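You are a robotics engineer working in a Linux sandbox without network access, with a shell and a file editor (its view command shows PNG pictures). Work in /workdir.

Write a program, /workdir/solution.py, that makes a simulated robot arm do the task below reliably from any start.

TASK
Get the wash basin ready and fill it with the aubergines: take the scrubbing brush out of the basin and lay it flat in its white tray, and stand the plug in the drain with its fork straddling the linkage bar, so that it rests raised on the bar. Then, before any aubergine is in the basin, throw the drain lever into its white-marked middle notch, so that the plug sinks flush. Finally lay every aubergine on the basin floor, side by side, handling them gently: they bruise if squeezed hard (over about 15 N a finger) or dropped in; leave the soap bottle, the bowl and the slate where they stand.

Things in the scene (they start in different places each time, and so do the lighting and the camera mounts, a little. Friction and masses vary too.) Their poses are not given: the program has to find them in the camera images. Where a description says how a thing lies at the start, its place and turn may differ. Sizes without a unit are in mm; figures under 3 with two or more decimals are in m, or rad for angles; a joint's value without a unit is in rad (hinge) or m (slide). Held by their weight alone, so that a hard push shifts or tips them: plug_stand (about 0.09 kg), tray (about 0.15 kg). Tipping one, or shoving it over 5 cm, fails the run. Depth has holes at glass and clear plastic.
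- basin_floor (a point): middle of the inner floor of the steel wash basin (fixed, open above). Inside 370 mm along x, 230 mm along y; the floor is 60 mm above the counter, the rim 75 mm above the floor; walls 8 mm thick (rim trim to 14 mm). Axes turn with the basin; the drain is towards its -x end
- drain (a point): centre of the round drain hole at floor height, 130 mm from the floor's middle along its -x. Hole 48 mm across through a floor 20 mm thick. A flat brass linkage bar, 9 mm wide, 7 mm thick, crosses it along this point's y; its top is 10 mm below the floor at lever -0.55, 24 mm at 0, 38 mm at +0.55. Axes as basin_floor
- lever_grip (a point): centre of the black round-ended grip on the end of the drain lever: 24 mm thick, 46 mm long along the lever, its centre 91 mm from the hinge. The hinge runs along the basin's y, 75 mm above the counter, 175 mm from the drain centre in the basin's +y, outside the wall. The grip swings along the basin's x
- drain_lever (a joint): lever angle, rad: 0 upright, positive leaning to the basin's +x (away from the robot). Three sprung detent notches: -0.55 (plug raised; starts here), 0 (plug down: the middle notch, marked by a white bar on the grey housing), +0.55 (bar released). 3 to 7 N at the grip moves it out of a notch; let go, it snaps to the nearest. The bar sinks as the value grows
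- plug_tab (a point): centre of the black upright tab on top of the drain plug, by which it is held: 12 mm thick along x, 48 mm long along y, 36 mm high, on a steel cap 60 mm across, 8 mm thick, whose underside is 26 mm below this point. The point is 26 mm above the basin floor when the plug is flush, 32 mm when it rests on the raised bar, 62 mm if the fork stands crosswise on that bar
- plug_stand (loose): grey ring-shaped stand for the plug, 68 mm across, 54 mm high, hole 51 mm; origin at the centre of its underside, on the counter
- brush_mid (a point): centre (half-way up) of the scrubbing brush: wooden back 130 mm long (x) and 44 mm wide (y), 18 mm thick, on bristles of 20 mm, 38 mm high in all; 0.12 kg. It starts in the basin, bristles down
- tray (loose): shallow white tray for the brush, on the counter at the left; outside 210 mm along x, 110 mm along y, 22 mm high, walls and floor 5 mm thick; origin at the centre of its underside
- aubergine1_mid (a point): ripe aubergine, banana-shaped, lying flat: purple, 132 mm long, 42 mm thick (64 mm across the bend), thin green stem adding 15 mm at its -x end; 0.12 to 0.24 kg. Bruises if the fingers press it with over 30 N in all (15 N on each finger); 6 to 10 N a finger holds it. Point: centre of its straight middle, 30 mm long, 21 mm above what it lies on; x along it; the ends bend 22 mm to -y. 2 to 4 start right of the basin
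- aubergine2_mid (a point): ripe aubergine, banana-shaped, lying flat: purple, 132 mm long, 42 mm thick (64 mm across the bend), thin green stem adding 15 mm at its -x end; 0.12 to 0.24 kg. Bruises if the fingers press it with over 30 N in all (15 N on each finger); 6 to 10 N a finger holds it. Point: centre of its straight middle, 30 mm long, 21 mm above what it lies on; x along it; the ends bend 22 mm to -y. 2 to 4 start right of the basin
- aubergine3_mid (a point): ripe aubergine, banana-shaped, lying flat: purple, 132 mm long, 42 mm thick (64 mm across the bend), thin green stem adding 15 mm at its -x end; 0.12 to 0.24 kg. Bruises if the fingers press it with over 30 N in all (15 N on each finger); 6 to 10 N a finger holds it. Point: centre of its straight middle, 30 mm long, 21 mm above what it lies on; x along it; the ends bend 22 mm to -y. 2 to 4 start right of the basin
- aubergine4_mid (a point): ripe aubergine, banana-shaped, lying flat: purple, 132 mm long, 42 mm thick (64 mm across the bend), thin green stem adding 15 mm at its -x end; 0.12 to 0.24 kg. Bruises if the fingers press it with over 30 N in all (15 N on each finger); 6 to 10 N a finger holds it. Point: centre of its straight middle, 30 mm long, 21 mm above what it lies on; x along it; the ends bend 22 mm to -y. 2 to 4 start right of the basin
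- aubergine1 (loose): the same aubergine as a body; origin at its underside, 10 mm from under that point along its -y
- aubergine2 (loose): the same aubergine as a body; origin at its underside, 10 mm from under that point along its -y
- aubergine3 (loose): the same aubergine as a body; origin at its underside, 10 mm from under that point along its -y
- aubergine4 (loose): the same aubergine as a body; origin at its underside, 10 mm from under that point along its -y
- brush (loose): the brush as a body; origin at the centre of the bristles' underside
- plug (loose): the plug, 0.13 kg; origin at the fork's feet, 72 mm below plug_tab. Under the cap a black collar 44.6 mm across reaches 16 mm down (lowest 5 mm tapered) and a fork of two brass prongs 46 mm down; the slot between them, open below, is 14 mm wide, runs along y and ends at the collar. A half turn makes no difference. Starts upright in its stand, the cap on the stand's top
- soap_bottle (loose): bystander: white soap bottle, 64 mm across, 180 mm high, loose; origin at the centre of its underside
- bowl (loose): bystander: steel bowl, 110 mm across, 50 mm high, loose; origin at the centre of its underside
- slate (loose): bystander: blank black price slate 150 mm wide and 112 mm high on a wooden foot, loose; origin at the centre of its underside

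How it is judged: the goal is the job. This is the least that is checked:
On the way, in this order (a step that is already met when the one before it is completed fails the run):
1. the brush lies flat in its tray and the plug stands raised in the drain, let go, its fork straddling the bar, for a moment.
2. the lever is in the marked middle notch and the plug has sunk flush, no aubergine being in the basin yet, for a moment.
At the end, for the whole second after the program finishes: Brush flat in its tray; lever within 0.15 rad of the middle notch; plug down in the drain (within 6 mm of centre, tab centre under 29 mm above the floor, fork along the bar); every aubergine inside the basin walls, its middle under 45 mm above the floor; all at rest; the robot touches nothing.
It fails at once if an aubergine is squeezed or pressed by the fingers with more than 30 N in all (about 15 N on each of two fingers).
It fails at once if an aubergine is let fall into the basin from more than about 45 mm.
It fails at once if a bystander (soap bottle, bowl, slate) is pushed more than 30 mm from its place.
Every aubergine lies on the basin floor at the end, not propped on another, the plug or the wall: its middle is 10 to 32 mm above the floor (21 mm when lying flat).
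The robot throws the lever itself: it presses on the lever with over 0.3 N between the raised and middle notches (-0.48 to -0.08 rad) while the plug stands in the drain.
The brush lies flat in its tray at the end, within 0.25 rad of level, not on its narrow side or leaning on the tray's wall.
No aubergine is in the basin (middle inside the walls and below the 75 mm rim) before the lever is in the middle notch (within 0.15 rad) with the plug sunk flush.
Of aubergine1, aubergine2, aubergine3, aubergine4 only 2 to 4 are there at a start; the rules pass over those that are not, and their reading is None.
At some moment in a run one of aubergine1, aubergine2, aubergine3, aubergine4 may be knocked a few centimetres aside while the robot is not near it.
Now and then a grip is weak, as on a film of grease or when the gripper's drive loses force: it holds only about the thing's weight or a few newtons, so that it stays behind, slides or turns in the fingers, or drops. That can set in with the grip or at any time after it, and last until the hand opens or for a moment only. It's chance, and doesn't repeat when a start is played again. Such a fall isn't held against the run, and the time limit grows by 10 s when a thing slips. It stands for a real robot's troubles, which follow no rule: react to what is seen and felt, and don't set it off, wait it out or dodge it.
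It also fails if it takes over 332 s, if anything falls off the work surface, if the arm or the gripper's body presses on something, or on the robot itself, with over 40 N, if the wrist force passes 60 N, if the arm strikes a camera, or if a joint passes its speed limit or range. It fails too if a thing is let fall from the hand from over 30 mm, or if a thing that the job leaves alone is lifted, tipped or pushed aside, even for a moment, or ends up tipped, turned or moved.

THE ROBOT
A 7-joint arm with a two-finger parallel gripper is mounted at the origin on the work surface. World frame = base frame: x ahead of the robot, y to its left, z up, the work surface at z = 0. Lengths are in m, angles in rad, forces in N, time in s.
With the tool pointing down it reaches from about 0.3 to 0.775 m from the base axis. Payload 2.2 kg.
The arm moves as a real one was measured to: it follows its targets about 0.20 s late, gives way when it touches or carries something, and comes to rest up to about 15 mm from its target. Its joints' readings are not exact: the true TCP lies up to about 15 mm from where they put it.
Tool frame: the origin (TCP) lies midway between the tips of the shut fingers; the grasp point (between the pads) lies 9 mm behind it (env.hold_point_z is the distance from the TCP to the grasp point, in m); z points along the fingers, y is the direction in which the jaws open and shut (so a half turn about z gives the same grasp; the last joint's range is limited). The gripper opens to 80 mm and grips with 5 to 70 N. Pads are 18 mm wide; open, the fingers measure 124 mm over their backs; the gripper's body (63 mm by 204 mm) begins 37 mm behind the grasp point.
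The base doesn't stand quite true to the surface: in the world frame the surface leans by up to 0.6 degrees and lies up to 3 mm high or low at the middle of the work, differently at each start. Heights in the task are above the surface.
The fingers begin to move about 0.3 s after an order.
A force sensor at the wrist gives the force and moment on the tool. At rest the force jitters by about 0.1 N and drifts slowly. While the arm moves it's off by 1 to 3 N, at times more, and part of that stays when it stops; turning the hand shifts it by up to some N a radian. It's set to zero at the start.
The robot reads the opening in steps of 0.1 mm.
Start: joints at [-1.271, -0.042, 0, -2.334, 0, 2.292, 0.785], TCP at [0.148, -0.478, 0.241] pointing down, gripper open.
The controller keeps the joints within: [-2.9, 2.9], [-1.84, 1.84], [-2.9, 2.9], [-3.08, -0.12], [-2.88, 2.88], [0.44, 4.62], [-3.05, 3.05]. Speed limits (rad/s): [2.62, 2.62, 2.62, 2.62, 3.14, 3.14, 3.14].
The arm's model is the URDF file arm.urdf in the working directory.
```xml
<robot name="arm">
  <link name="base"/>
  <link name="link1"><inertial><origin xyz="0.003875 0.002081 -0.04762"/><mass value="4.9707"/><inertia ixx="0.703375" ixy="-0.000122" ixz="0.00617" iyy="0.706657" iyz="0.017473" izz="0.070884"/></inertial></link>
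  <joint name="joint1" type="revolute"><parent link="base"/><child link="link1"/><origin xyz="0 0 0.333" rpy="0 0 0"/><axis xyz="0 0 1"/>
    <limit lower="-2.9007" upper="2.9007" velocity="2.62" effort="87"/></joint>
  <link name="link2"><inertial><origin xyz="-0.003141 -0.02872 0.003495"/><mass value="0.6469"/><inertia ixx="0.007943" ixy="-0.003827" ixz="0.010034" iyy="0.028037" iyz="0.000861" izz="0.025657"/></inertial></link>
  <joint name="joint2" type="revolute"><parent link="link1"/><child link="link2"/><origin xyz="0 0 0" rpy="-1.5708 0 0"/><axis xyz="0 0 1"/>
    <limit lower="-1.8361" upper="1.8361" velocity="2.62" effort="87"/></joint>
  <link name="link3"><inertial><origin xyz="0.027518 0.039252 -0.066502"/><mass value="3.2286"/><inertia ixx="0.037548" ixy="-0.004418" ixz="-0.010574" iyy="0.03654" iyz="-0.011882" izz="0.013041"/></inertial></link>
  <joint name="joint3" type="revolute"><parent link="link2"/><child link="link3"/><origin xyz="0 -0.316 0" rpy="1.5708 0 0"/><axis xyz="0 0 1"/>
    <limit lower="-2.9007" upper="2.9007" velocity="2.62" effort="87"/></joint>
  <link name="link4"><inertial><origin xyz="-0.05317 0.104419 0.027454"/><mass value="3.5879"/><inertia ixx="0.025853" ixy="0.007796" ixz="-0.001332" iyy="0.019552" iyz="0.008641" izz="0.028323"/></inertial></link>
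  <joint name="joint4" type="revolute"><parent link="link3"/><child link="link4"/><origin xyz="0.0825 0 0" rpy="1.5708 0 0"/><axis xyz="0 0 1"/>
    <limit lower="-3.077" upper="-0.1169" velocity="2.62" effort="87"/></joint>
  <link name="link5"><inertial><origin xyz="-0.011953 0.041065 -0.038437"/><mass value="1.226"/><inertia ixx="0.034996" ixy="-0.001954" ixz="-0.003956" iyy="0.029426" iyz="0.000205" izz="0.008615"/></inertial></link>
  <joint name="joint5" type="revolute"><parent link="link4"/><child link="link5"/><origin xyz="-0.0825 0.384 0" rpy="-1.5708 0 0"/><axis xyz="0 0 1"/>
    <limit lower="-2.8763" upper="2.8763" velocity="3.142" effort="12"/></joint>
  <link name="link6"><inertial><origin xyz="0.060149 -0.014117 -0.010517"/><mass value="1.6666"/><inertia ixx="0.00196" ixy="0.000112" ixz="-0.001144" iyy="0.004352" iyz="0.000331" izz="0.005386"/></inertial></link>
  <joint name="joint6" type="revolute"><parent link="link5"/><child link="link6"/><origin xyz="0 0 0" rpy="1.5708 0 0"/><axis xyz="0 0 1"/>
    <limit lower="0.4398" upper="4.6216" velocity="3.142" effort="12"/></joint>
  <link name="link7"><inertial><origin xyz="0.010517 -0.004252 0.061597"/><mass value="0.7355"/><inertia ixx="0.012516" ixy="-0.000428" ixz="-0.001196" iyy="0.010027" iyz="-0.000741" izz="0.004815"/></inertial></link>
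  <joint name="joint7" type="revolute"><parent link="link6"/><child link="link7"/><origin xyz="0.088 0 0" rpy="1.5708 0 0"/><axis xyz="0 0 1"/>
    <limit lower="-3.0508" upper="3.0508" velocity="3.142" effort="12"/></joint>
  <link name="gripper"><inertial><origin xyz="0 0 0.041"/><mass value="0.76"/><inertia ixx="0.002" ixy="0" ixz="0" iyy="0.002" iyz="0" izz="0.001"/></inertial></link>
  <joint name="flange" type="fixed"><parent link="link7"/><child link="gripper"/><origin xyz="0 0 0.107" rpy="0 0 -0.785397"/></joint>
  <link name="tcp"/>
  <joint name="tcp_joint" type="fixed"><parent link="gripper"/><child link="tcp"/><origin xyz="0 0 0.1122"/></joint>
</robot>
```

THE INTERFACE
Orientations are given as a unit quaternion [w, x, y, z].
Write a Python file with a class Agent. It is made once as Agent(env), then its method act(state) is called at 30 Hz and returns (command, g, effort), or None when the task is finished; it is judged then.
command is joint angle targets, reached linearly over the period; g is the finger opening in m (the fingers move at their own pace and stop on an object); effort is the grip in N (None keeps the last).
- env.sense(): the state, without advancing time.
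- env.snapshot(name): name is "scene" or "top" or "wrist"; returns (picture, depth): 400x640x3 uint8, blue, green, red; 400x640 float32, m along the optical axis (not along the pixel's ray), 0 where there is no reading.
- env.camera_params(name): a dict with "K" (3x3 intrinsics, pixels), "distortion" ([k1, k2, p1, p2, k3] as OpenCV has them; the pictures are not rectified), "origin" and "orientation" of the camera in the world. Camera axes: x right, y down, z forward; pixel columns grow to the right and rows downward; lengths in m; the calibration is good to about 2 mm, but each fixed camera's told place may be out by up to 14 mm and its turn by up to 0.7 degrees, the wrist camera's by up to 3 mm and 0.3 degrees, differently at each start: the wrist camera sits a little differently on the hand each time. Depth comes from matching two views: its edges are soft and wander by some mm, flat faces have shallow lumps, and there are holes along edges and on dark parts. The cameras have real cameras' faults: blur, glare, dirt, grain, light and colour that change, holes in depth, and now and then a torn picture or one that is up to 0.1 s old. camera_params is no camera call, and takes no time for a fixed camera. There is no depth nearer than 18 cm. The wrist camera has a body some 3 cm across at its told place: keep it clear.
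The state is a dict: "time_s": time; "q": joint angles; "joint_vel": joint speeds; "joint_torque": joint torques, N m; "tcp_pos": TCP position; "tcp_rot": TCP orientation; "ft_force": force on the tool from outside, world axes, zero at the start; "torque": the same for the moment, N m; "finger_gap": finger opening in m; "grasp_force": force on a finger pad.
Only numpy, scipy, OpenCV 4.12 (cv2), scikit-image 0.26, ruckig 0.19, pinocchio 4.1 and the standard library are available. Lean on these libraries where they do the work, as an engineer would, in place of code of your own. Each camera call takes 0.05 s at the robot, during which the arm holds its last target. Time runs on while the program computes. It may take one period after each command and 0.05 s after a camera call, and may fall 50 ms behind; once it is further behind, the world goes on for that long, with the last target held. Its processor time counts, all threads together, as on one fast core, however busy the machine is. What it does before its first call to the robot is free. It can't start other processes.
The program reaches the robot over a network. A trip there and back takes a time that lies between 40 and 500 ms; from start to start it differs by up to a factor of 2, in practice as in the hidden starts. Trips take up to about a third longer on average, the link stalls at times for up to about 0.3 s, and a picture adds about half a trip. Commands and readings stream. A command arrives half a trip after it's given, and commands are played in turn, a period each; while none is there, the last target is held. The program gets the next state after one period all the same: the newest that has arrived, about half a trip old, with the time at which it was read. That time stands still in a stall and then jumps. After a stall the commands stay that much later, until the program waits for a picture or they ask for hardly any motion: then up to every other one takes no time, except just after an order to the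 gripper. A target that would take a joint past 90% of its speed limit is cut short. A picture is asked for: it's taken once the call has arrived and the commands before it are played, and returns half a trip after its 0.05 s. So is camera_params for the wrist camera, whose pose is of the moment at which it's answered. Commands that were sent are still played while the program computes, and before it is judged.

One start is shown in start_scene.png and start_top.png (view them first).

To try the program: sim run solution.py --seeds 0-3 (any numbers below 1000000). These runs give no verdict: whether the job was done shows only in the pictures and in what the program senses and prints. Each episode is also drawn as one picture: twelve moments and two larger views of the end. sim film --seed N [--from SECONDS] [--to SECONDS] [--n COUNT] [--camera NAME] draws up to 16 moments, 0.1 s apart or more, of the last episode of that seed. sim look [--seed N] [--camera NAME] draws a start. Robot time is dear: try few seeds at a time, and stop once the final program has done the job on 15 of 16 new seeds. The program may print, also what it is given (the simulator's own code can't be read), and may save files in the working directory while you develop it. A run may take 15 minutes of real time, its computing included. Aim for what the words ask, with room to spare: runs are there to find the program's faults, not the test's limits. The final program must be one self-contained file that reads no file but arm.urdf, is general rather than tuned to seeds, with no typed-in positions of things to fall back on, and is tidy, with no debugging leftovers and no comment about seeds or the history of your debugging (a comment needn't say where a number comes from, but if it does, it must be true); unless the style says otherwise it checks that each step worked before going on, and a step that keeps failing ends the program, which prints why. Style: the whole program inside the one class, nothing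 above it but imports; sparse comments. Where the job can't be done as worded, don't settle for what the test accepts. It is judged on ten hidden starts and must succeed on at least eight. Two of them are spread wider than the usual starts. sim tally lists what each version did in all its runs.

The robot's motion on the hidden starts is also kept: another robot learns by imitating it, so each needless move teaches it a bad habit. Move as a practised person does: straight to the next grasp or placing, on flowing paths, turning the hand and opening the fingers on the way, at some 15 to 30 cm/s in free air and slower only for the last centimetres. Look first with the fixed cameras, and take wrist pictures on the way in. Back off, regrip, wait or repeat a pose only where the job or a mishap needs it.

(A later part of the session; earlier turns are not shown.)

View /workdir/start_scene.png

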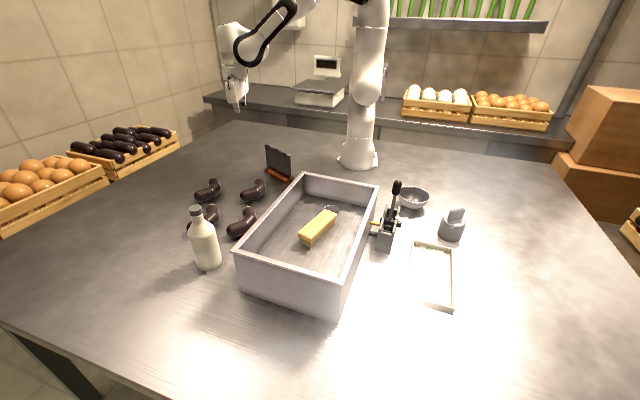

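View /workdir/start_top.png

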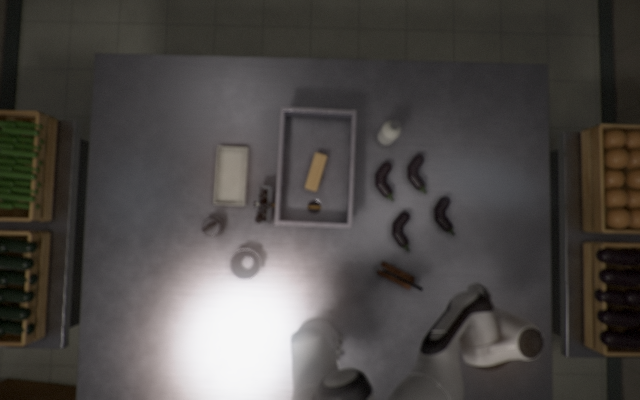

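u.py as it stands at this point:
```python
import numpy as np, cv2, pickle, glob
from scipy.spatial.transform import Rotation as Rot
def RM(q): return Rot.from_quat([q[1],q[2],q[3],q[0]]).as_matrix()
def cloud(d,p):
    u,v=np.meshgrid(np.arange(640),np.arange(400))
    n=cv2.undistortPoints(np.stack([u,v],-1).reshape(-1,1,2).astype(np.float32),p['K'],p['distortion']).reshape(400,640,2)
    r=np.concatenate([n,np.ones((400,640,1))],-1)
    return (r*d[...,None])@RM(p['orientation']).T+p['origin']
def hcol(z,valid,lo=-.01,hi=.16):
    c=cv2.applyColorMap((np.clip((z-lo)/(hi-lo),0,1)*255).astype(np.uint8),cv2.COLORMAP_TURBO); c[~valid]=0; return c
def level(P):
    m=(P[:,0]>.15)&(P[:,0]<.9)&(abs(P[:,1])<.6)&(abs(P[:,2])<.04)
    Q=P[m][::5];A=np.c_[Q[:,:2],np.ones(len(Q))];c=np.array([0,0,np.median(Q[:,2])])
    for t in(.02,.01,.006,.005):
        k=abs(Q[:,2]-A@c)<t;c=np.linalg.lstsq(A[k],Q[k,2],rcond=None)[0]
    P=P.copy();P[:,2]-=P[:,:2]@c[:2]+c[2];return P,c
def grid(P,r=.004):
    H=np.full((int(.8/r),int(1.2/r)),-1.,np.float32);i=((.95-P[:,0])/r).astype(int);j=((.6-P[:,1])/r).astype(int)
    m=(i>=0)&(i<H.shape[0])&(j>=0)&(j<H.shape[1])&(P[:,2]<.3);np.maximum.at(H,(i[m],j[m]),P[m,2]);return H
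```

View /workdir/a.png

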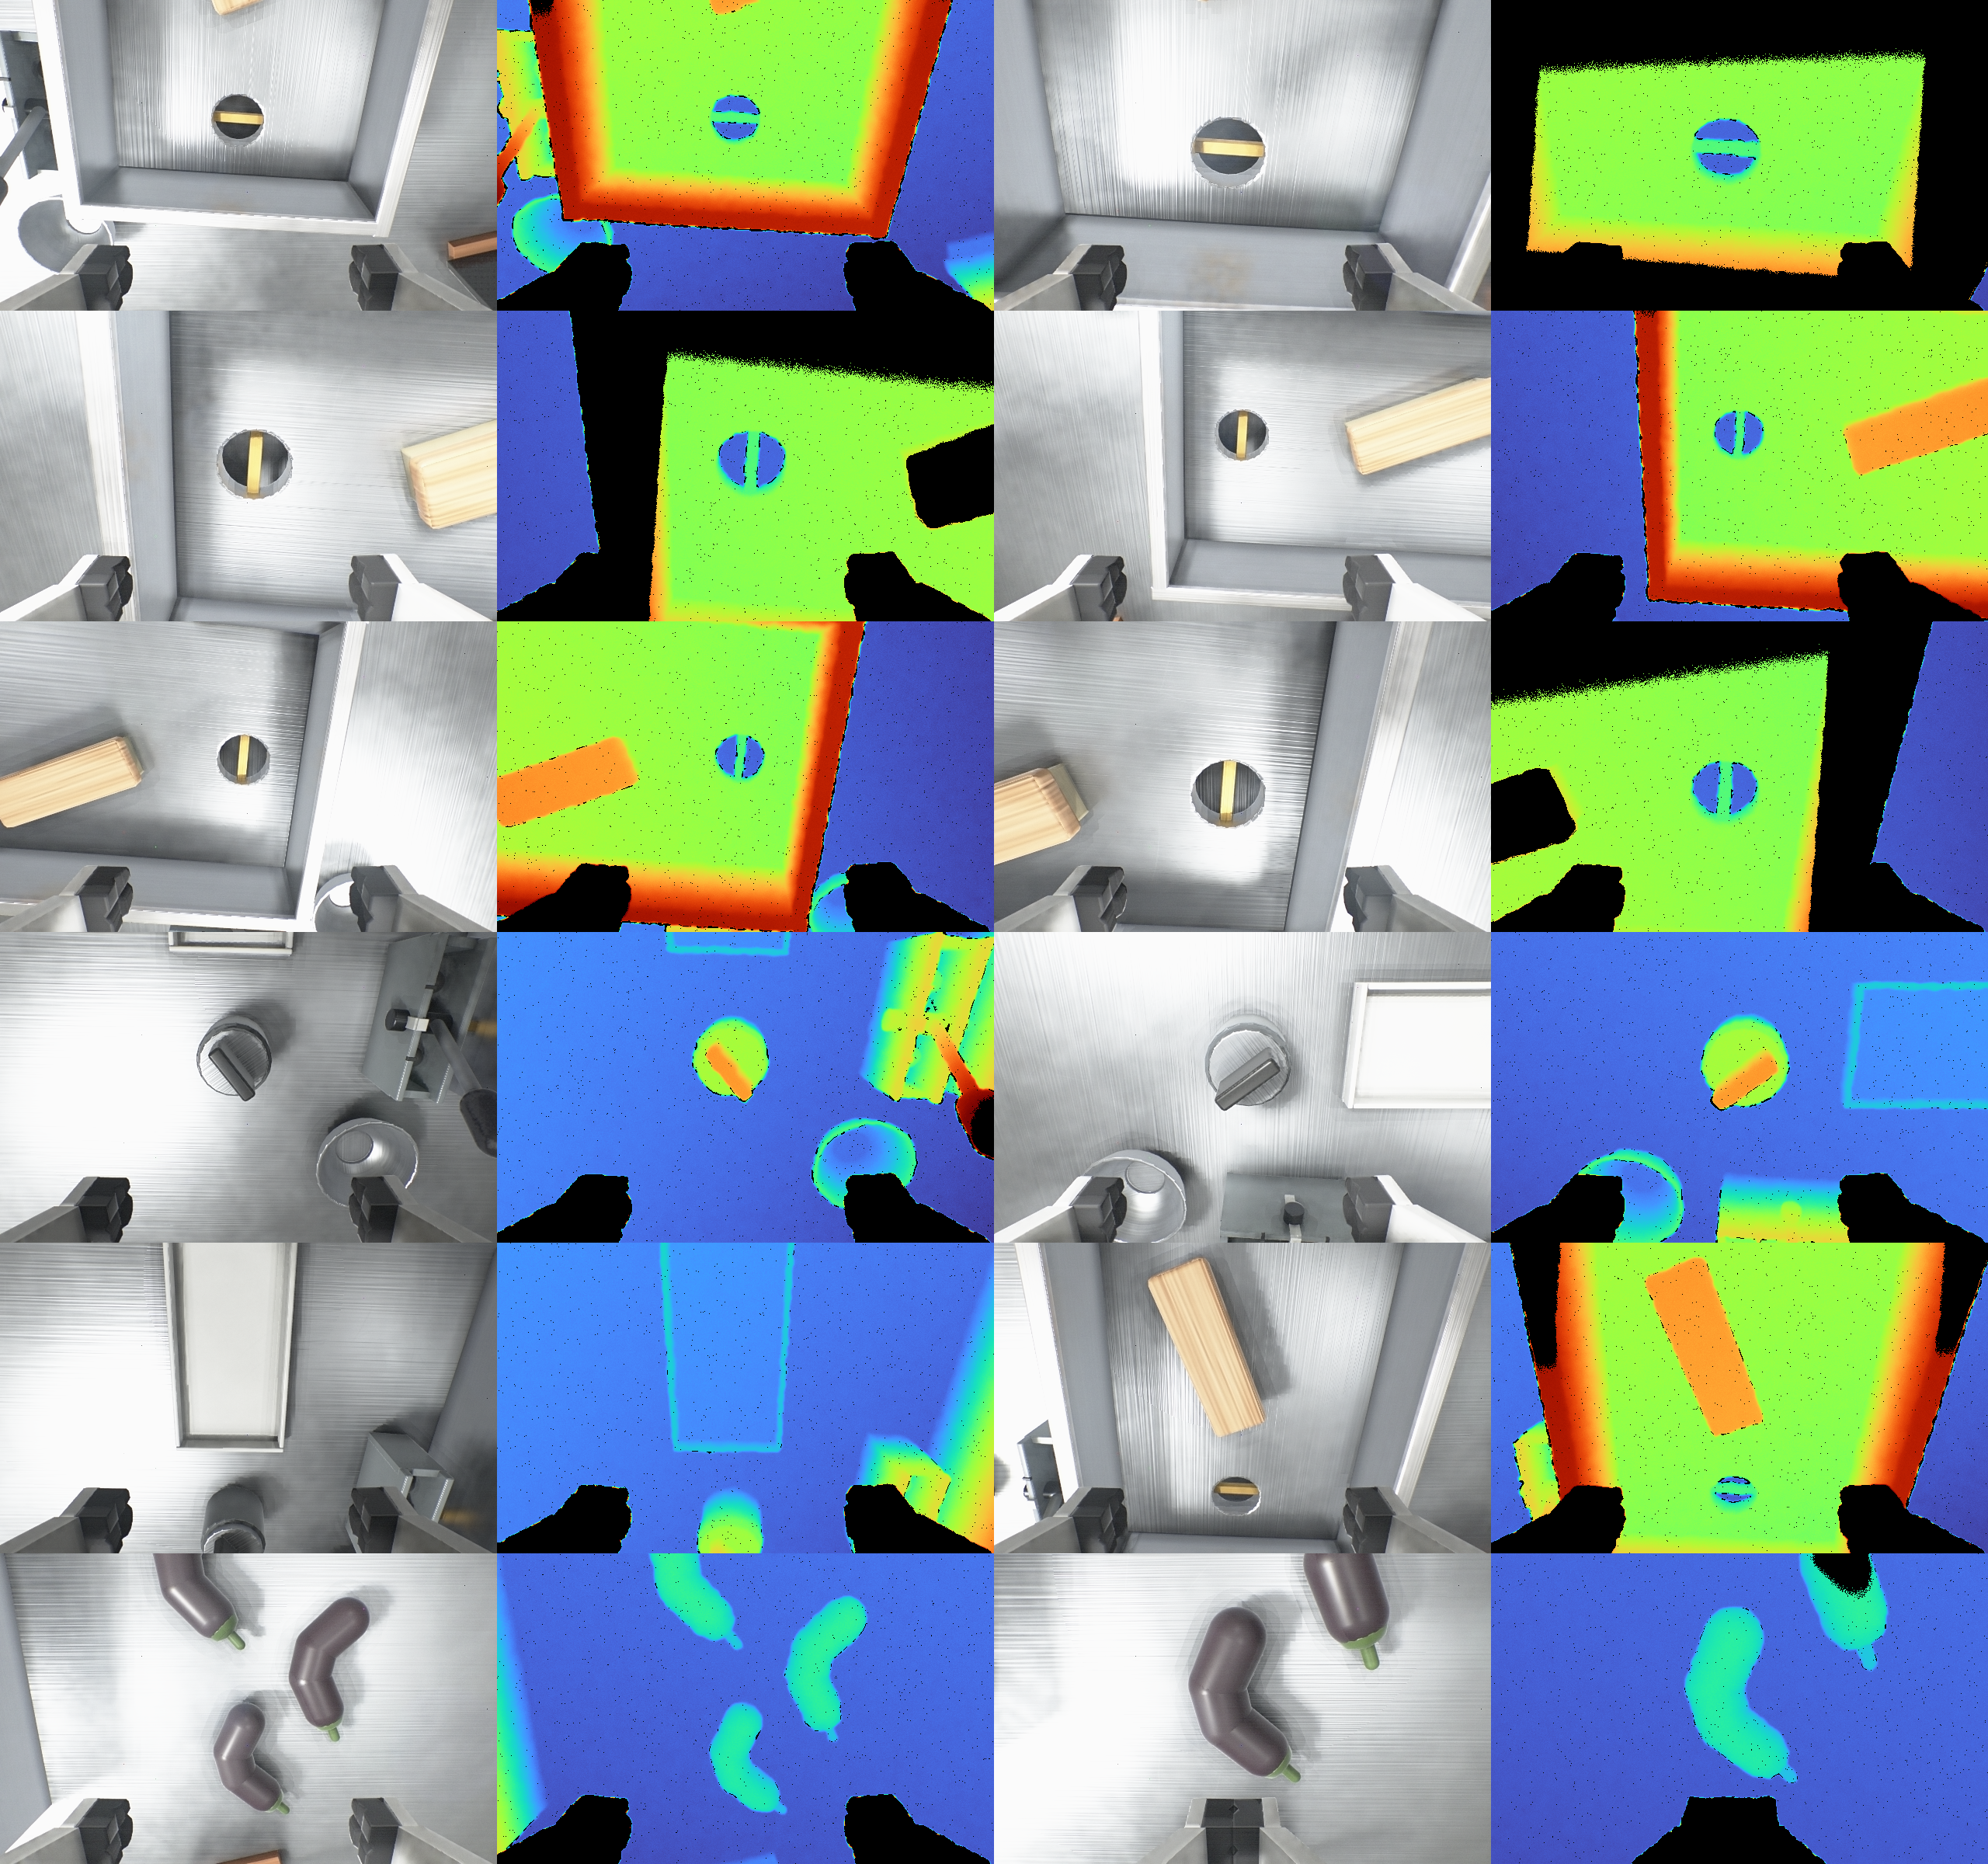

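```bash
cd /workdir; cat > v4.py <<'E'
from u import *
import pinocchio as pin
from scipy.optimize import least_squares
np.set_printoptions(precision=2,suppress=True,linewidth=200)
log,pics=pickle.load(open(sorted(glob.glob('d/exp*.pkl'))[-1],'rb'))
for k,(im,d,p,st) in enumerate(pics):
    P=cloud(d,p);V=P[d>0]
    z0=.062 if k in(0,1,2,3,4,5,9) else 0.003
    Q=V[abs(V[:,2]-z0)<.02][::7];A=np.c_[Q[:,:2]-st['tcp_pos'][:2],np.ones(len(Q))];c=np.array([0,0,np.median(Q[:,2])])
    for t in(.01,.005,.003,.002):
        m=abs(Q[:,2]-A@c)<t;c=np.linalg.lstsq(A[m],Q[m,2],rcond=None)[0]
    out=''
    if z0>.05:
        h=P[...,2]-((P[...,:2]-st['tcp_pos'][:2])@c[:2]+c[2])
        ray=cloud(np.ones_like(d),p)-p['origin'];n=np.r_[-c[:2],1];o=p['origin'];t=(c[2]-c[:2]@st['tcp_pos'][:2]-n@o)/(ray@n);F=o+ray*t[...,None]
        m=((h<-.002)|(d==0))&(np.linalg.norm(F[...,:2]-[.43,.06],axis=-1)<.045)
        m=cv2.morphologyEx(m.astype(np.uint8),cv2.MORPH_OPEN,np.ones((3,3)))
        C=max(cv2.findContours(m,0,1)[0],key=len)[:,0];E=F[C[:,1],C[:,0],:2]
        r=least_squares(lambda x:np.linalg.norm(E-x[:2],axis=1)-x[2],[.43,.06,.024]);out=r.x*1e3,r.fun.std()*1e3
        rim=h[(h>.068)&(h<.085)&(d>0)];out+=(np.median(rim)*1e3 if len(rim) else 0,)
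    print(k,st['tcp_pos']*1e3,c*1e3,round(np.std((Q[:,2]-A@c)[abs(Q[:,2]-A@c)<.004])*1e3,2),out)
m=pin.buildModelFromUrdf('arm.urdf');D=m.createData();f=m.getFrameId('tcp')
t=np.array([l[0]['time_s'] for l in log]);Q=np.array([l[0]['q'] for l in log]);V=np.array([l[0]['joint_vel'] for l in log]);T=np.array([l[0]['joint_torque'] for l in log]);C=np.array([l[1] for l in log])
G=np.array([pin.computeGeneralizedGravity(m,D,q).copy() for q in Q]);J=np.array([pin.computeFrameJacobian(m,D,q,f,pin.LOCAL_WORLD_ALIGNED).copy() for q in Q])
for i in range(0,260,10):print(i,(T-G)[i],V[i])
print(np.diff(t)[:150].round(3)*1e3)
E
python3 v4.py
```

```text
0 [424.62  48.13 257.16] [23.19 11.54 70.58] 0.9 (array([433.23,  55.48,  24.28]), np.float64(0.585585101001232), np.float64(76.68301401845959))
1 [427.47  48.69 168.64] [21.89 11.13 70.46] 0.79 (array([432.5 ,  54.99,  23.65]), np.float64(0.37371621460461224), 0)
2 [427.71  49.63 168.78] [19.74  4.93 70.39] 0.74 (array([432.68,  54.64,  23.78]), np.float64(0.46744795475622375), 0)
3 [430.66  49.74 255.37] [19.72  5.42 70.68] 0.79 (array([433.25,  54.34,  24.32]), np.float64(0.6297364245441389), np.float64(76.59281178151707))
4 [430.21  48.23 255.13] [28.66  8.84 70.59] 0.8 (array([434.72,  55.44,  24.11]), np.float64(0.5227860318328666), np.float64(76.63583702107121))
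5 [427.22  48.06 168.43] [28.51  8.83 70.34] 0.74 (array([432.92,  55.42,  23.7 ]), np.float64(0.4606429496532342), 0)
6 [397.8  386.16 236.97] [17.61 25.78 13.53] 0.78 
7 [399.27 387.91 200.72] [15.09 20.   13.54] 0.82 
8 [577.06 386.   217.74] [21.46 21.55 15.27] 0.91 
9 [562.78  49.6  235.34] [23.54  9.89 71.98] 0.83 (array([433.91,  55.82,  24.09]), np.float64(0.6163695681464108), np.float64(76.65800820054464))
10 [ 526.65 -318.05  237.3 ] [18.89 -5.17 10.48] 0.79 
11 [ 432.95 -320.66  154.92] [17.15 -6.77  9.39] 0.68 
0 [-0.05 -0.01 -0.03 -0.05 -0.   -0.06  0.08] [-0.  0. -0. -0.  0.  0.  0.]
10 [ 0.32 -0.09  0.25 -0.31 -0.01 -0.09  0.01] [ 0.  0.  0. -0. -0. -0.  0.]
20 [ 1.91 -2.92  1.69 -0.6  -0.18  0.14 -0.44] [ 0.18 -0.11  0.   -0.17  0.    0.   -0.04]
30 [ 2.1  -2.58  1.7  -0.75 -0.08 -0.09 -0.45] [ 0.56 -0.49  0.02 -0.5   0.   -0.   -0.06]
40 [ 1.42 -1.32  0.74 -0.34  0.31 -0.62  0.4 ] [ 1.02 -0.56  0.02 -0.46  0.   -0.08  0.01]
50 [ 0.34  0.02  0.09 -0.02  0.38 -0.54  0.36] [ 1.22 -0.14  0.   -0.06  0.   -0.01  0.29]
60 [-0.51  0.94 -0.77  1.69  0.34  0.25  0.35] [0.81 0.22 0.   0.25 0.   0.   0.11]
70 [-0.33 -0.33 -1.22  1.05  0.21  0.28  0.28] [ 0.3   0.31 -0.    0.28  0.    0.    0.  ]
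80 [ 0.21 -0.59 -0.91  1.23  0.04  0.18  0.05] [ 0.03  0.07 -0.01  0.06  0.   -0.   -0.  ]
90 [ 0.65 -0.14 -0.51  1.4   0.01  0.17 -0.01] [ 0.  0. -0.  0.  0.  0. -0.]
100 [ 0.65 -0.17 -0.55  1.39  0.    0.15 -0.02] [ 0.  0. -0.  0. -0.  0. -0.]
110 [ 0.64  0.71 -0.54  0.26  0.01  0.6  -0.02] [-0.    0.04 -0.   -0.    0.    0.   -0.  ]
120 [ 0.63  1.11 -0.52 -0.99 -0.01  0.56 -0.01] [ 0.    0.31 -0.   -0.16 -0.    0.46 -0.  ]
130 [ 0.61 -1.54 -0.51  0.49 -0.04  0.7   0.01] [ 0.    0.24 -0.   -0.03 -0.    0.24 -0.  ]
140 [ 0.61 -0.53 -0.52  0.22 -0.04  0.62  0.  ] [ 0.    0.   -0.    0.   -0.    0.01  0.  ]
150 [ 0.61 -0.53 -0.52  0.22 -0.02  0.64  0.  ] [ 0. -0. -0.  0. -0. -0. -0.]
160 [ 0.68 -0.53 -0.42  0.23 -0.1   0.63 -0.15] [-0.  0. -0.  0. -0.  0.  0.]
170 [ 0.68 -0.53 -0.32  0.23 -0.33  0.62 -0.61] [ 0.    0.   -0.   -0.    0.    0.   -0.84]
180 [ 0.66 -0.52 -0.35  0.2  -0.31  0.6  -0.56] [ 0.    0.    0.    0.    0.    0.   -1.79]
190 [ 0.53 -0.52 -0.48  0.19 -0.2   0.57 -0.34] [ 0.   -0.   -0.   -0.    0.    0.   -1.58]
200 [ 0.49 -0.53 -0.5   0.2  -0.16  0.59 -0.29] [ 0.    0.    0.    0.    0.   -0.   -0.44]
210 [ 0.59 -0.54 -0.43  0.21 -0.24  0.62 -0.4 ] [-0.    0.   -0.    0.    0.   -0.   -0.03]
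220 [ 0.58 -0.53 -0.43  0.21 -0.24  0.61 -0.38] [-0.  0. -0.  0. -0. -0. -0.]
230 [ 0.59 -1.06 -0.42  0.57 -0.25  0.53 -0.4 ] [ 0.  0.  0.  0.  0.  0. -0.]
240 [ 0.55 -3.73 -0.42  2.41 -0.24 -0.49 -0.39] [ 0.   -0.23 -0.    0.11  0.   -0.33 -0.  ]
250 [ 0.59 -0.45 -0.42  0.5  -0.21 -0.64 -0.4 ] [ 0.   -0.3   0.    0.12 -0.   -0.38  0.  ]
[  0.  42.  25.  42.  25.  42.  25.  42.  25.   0.  67.  33.  42.  33.  33.  33.  25.  33.  42.  25.  33.  42.   8.  50.  42.  33.  33.  33.  33.  33.  33.  33.  33.  25.  42.  33.  33.  25.  42.
  33.  33.  33.  33.  33.  33.  33.  33.  33.  33.  33.  33.  33.  33.  33.  33.  33.  33.  33.  25.  33.  42.  33.  33.  33.  33.  33.  33.  25.  42.  33.  33.  25.  42.  25.  42.  33.  33.  33.
  33.  33.  33.  33.  33.  33.  33.  25.  33.  33.  42.  33.  25.  42.  33.  33.  33.  33.  33.  25.  42. 233.  25.  42.  33.  33.  33.  33.  25.  42.  33.  33.  33.  33.  25.  33.  42.  33.  33.
  33.  33.  33.  33.  33.  25.  33.  42.  25.  42.  25.  33.  42.  33.  25.  42.  33.  33.  17.  50.  33.  33.  33.  33.  33.  25.  33.  42.  33.  33.  25.  42.  33.]
```

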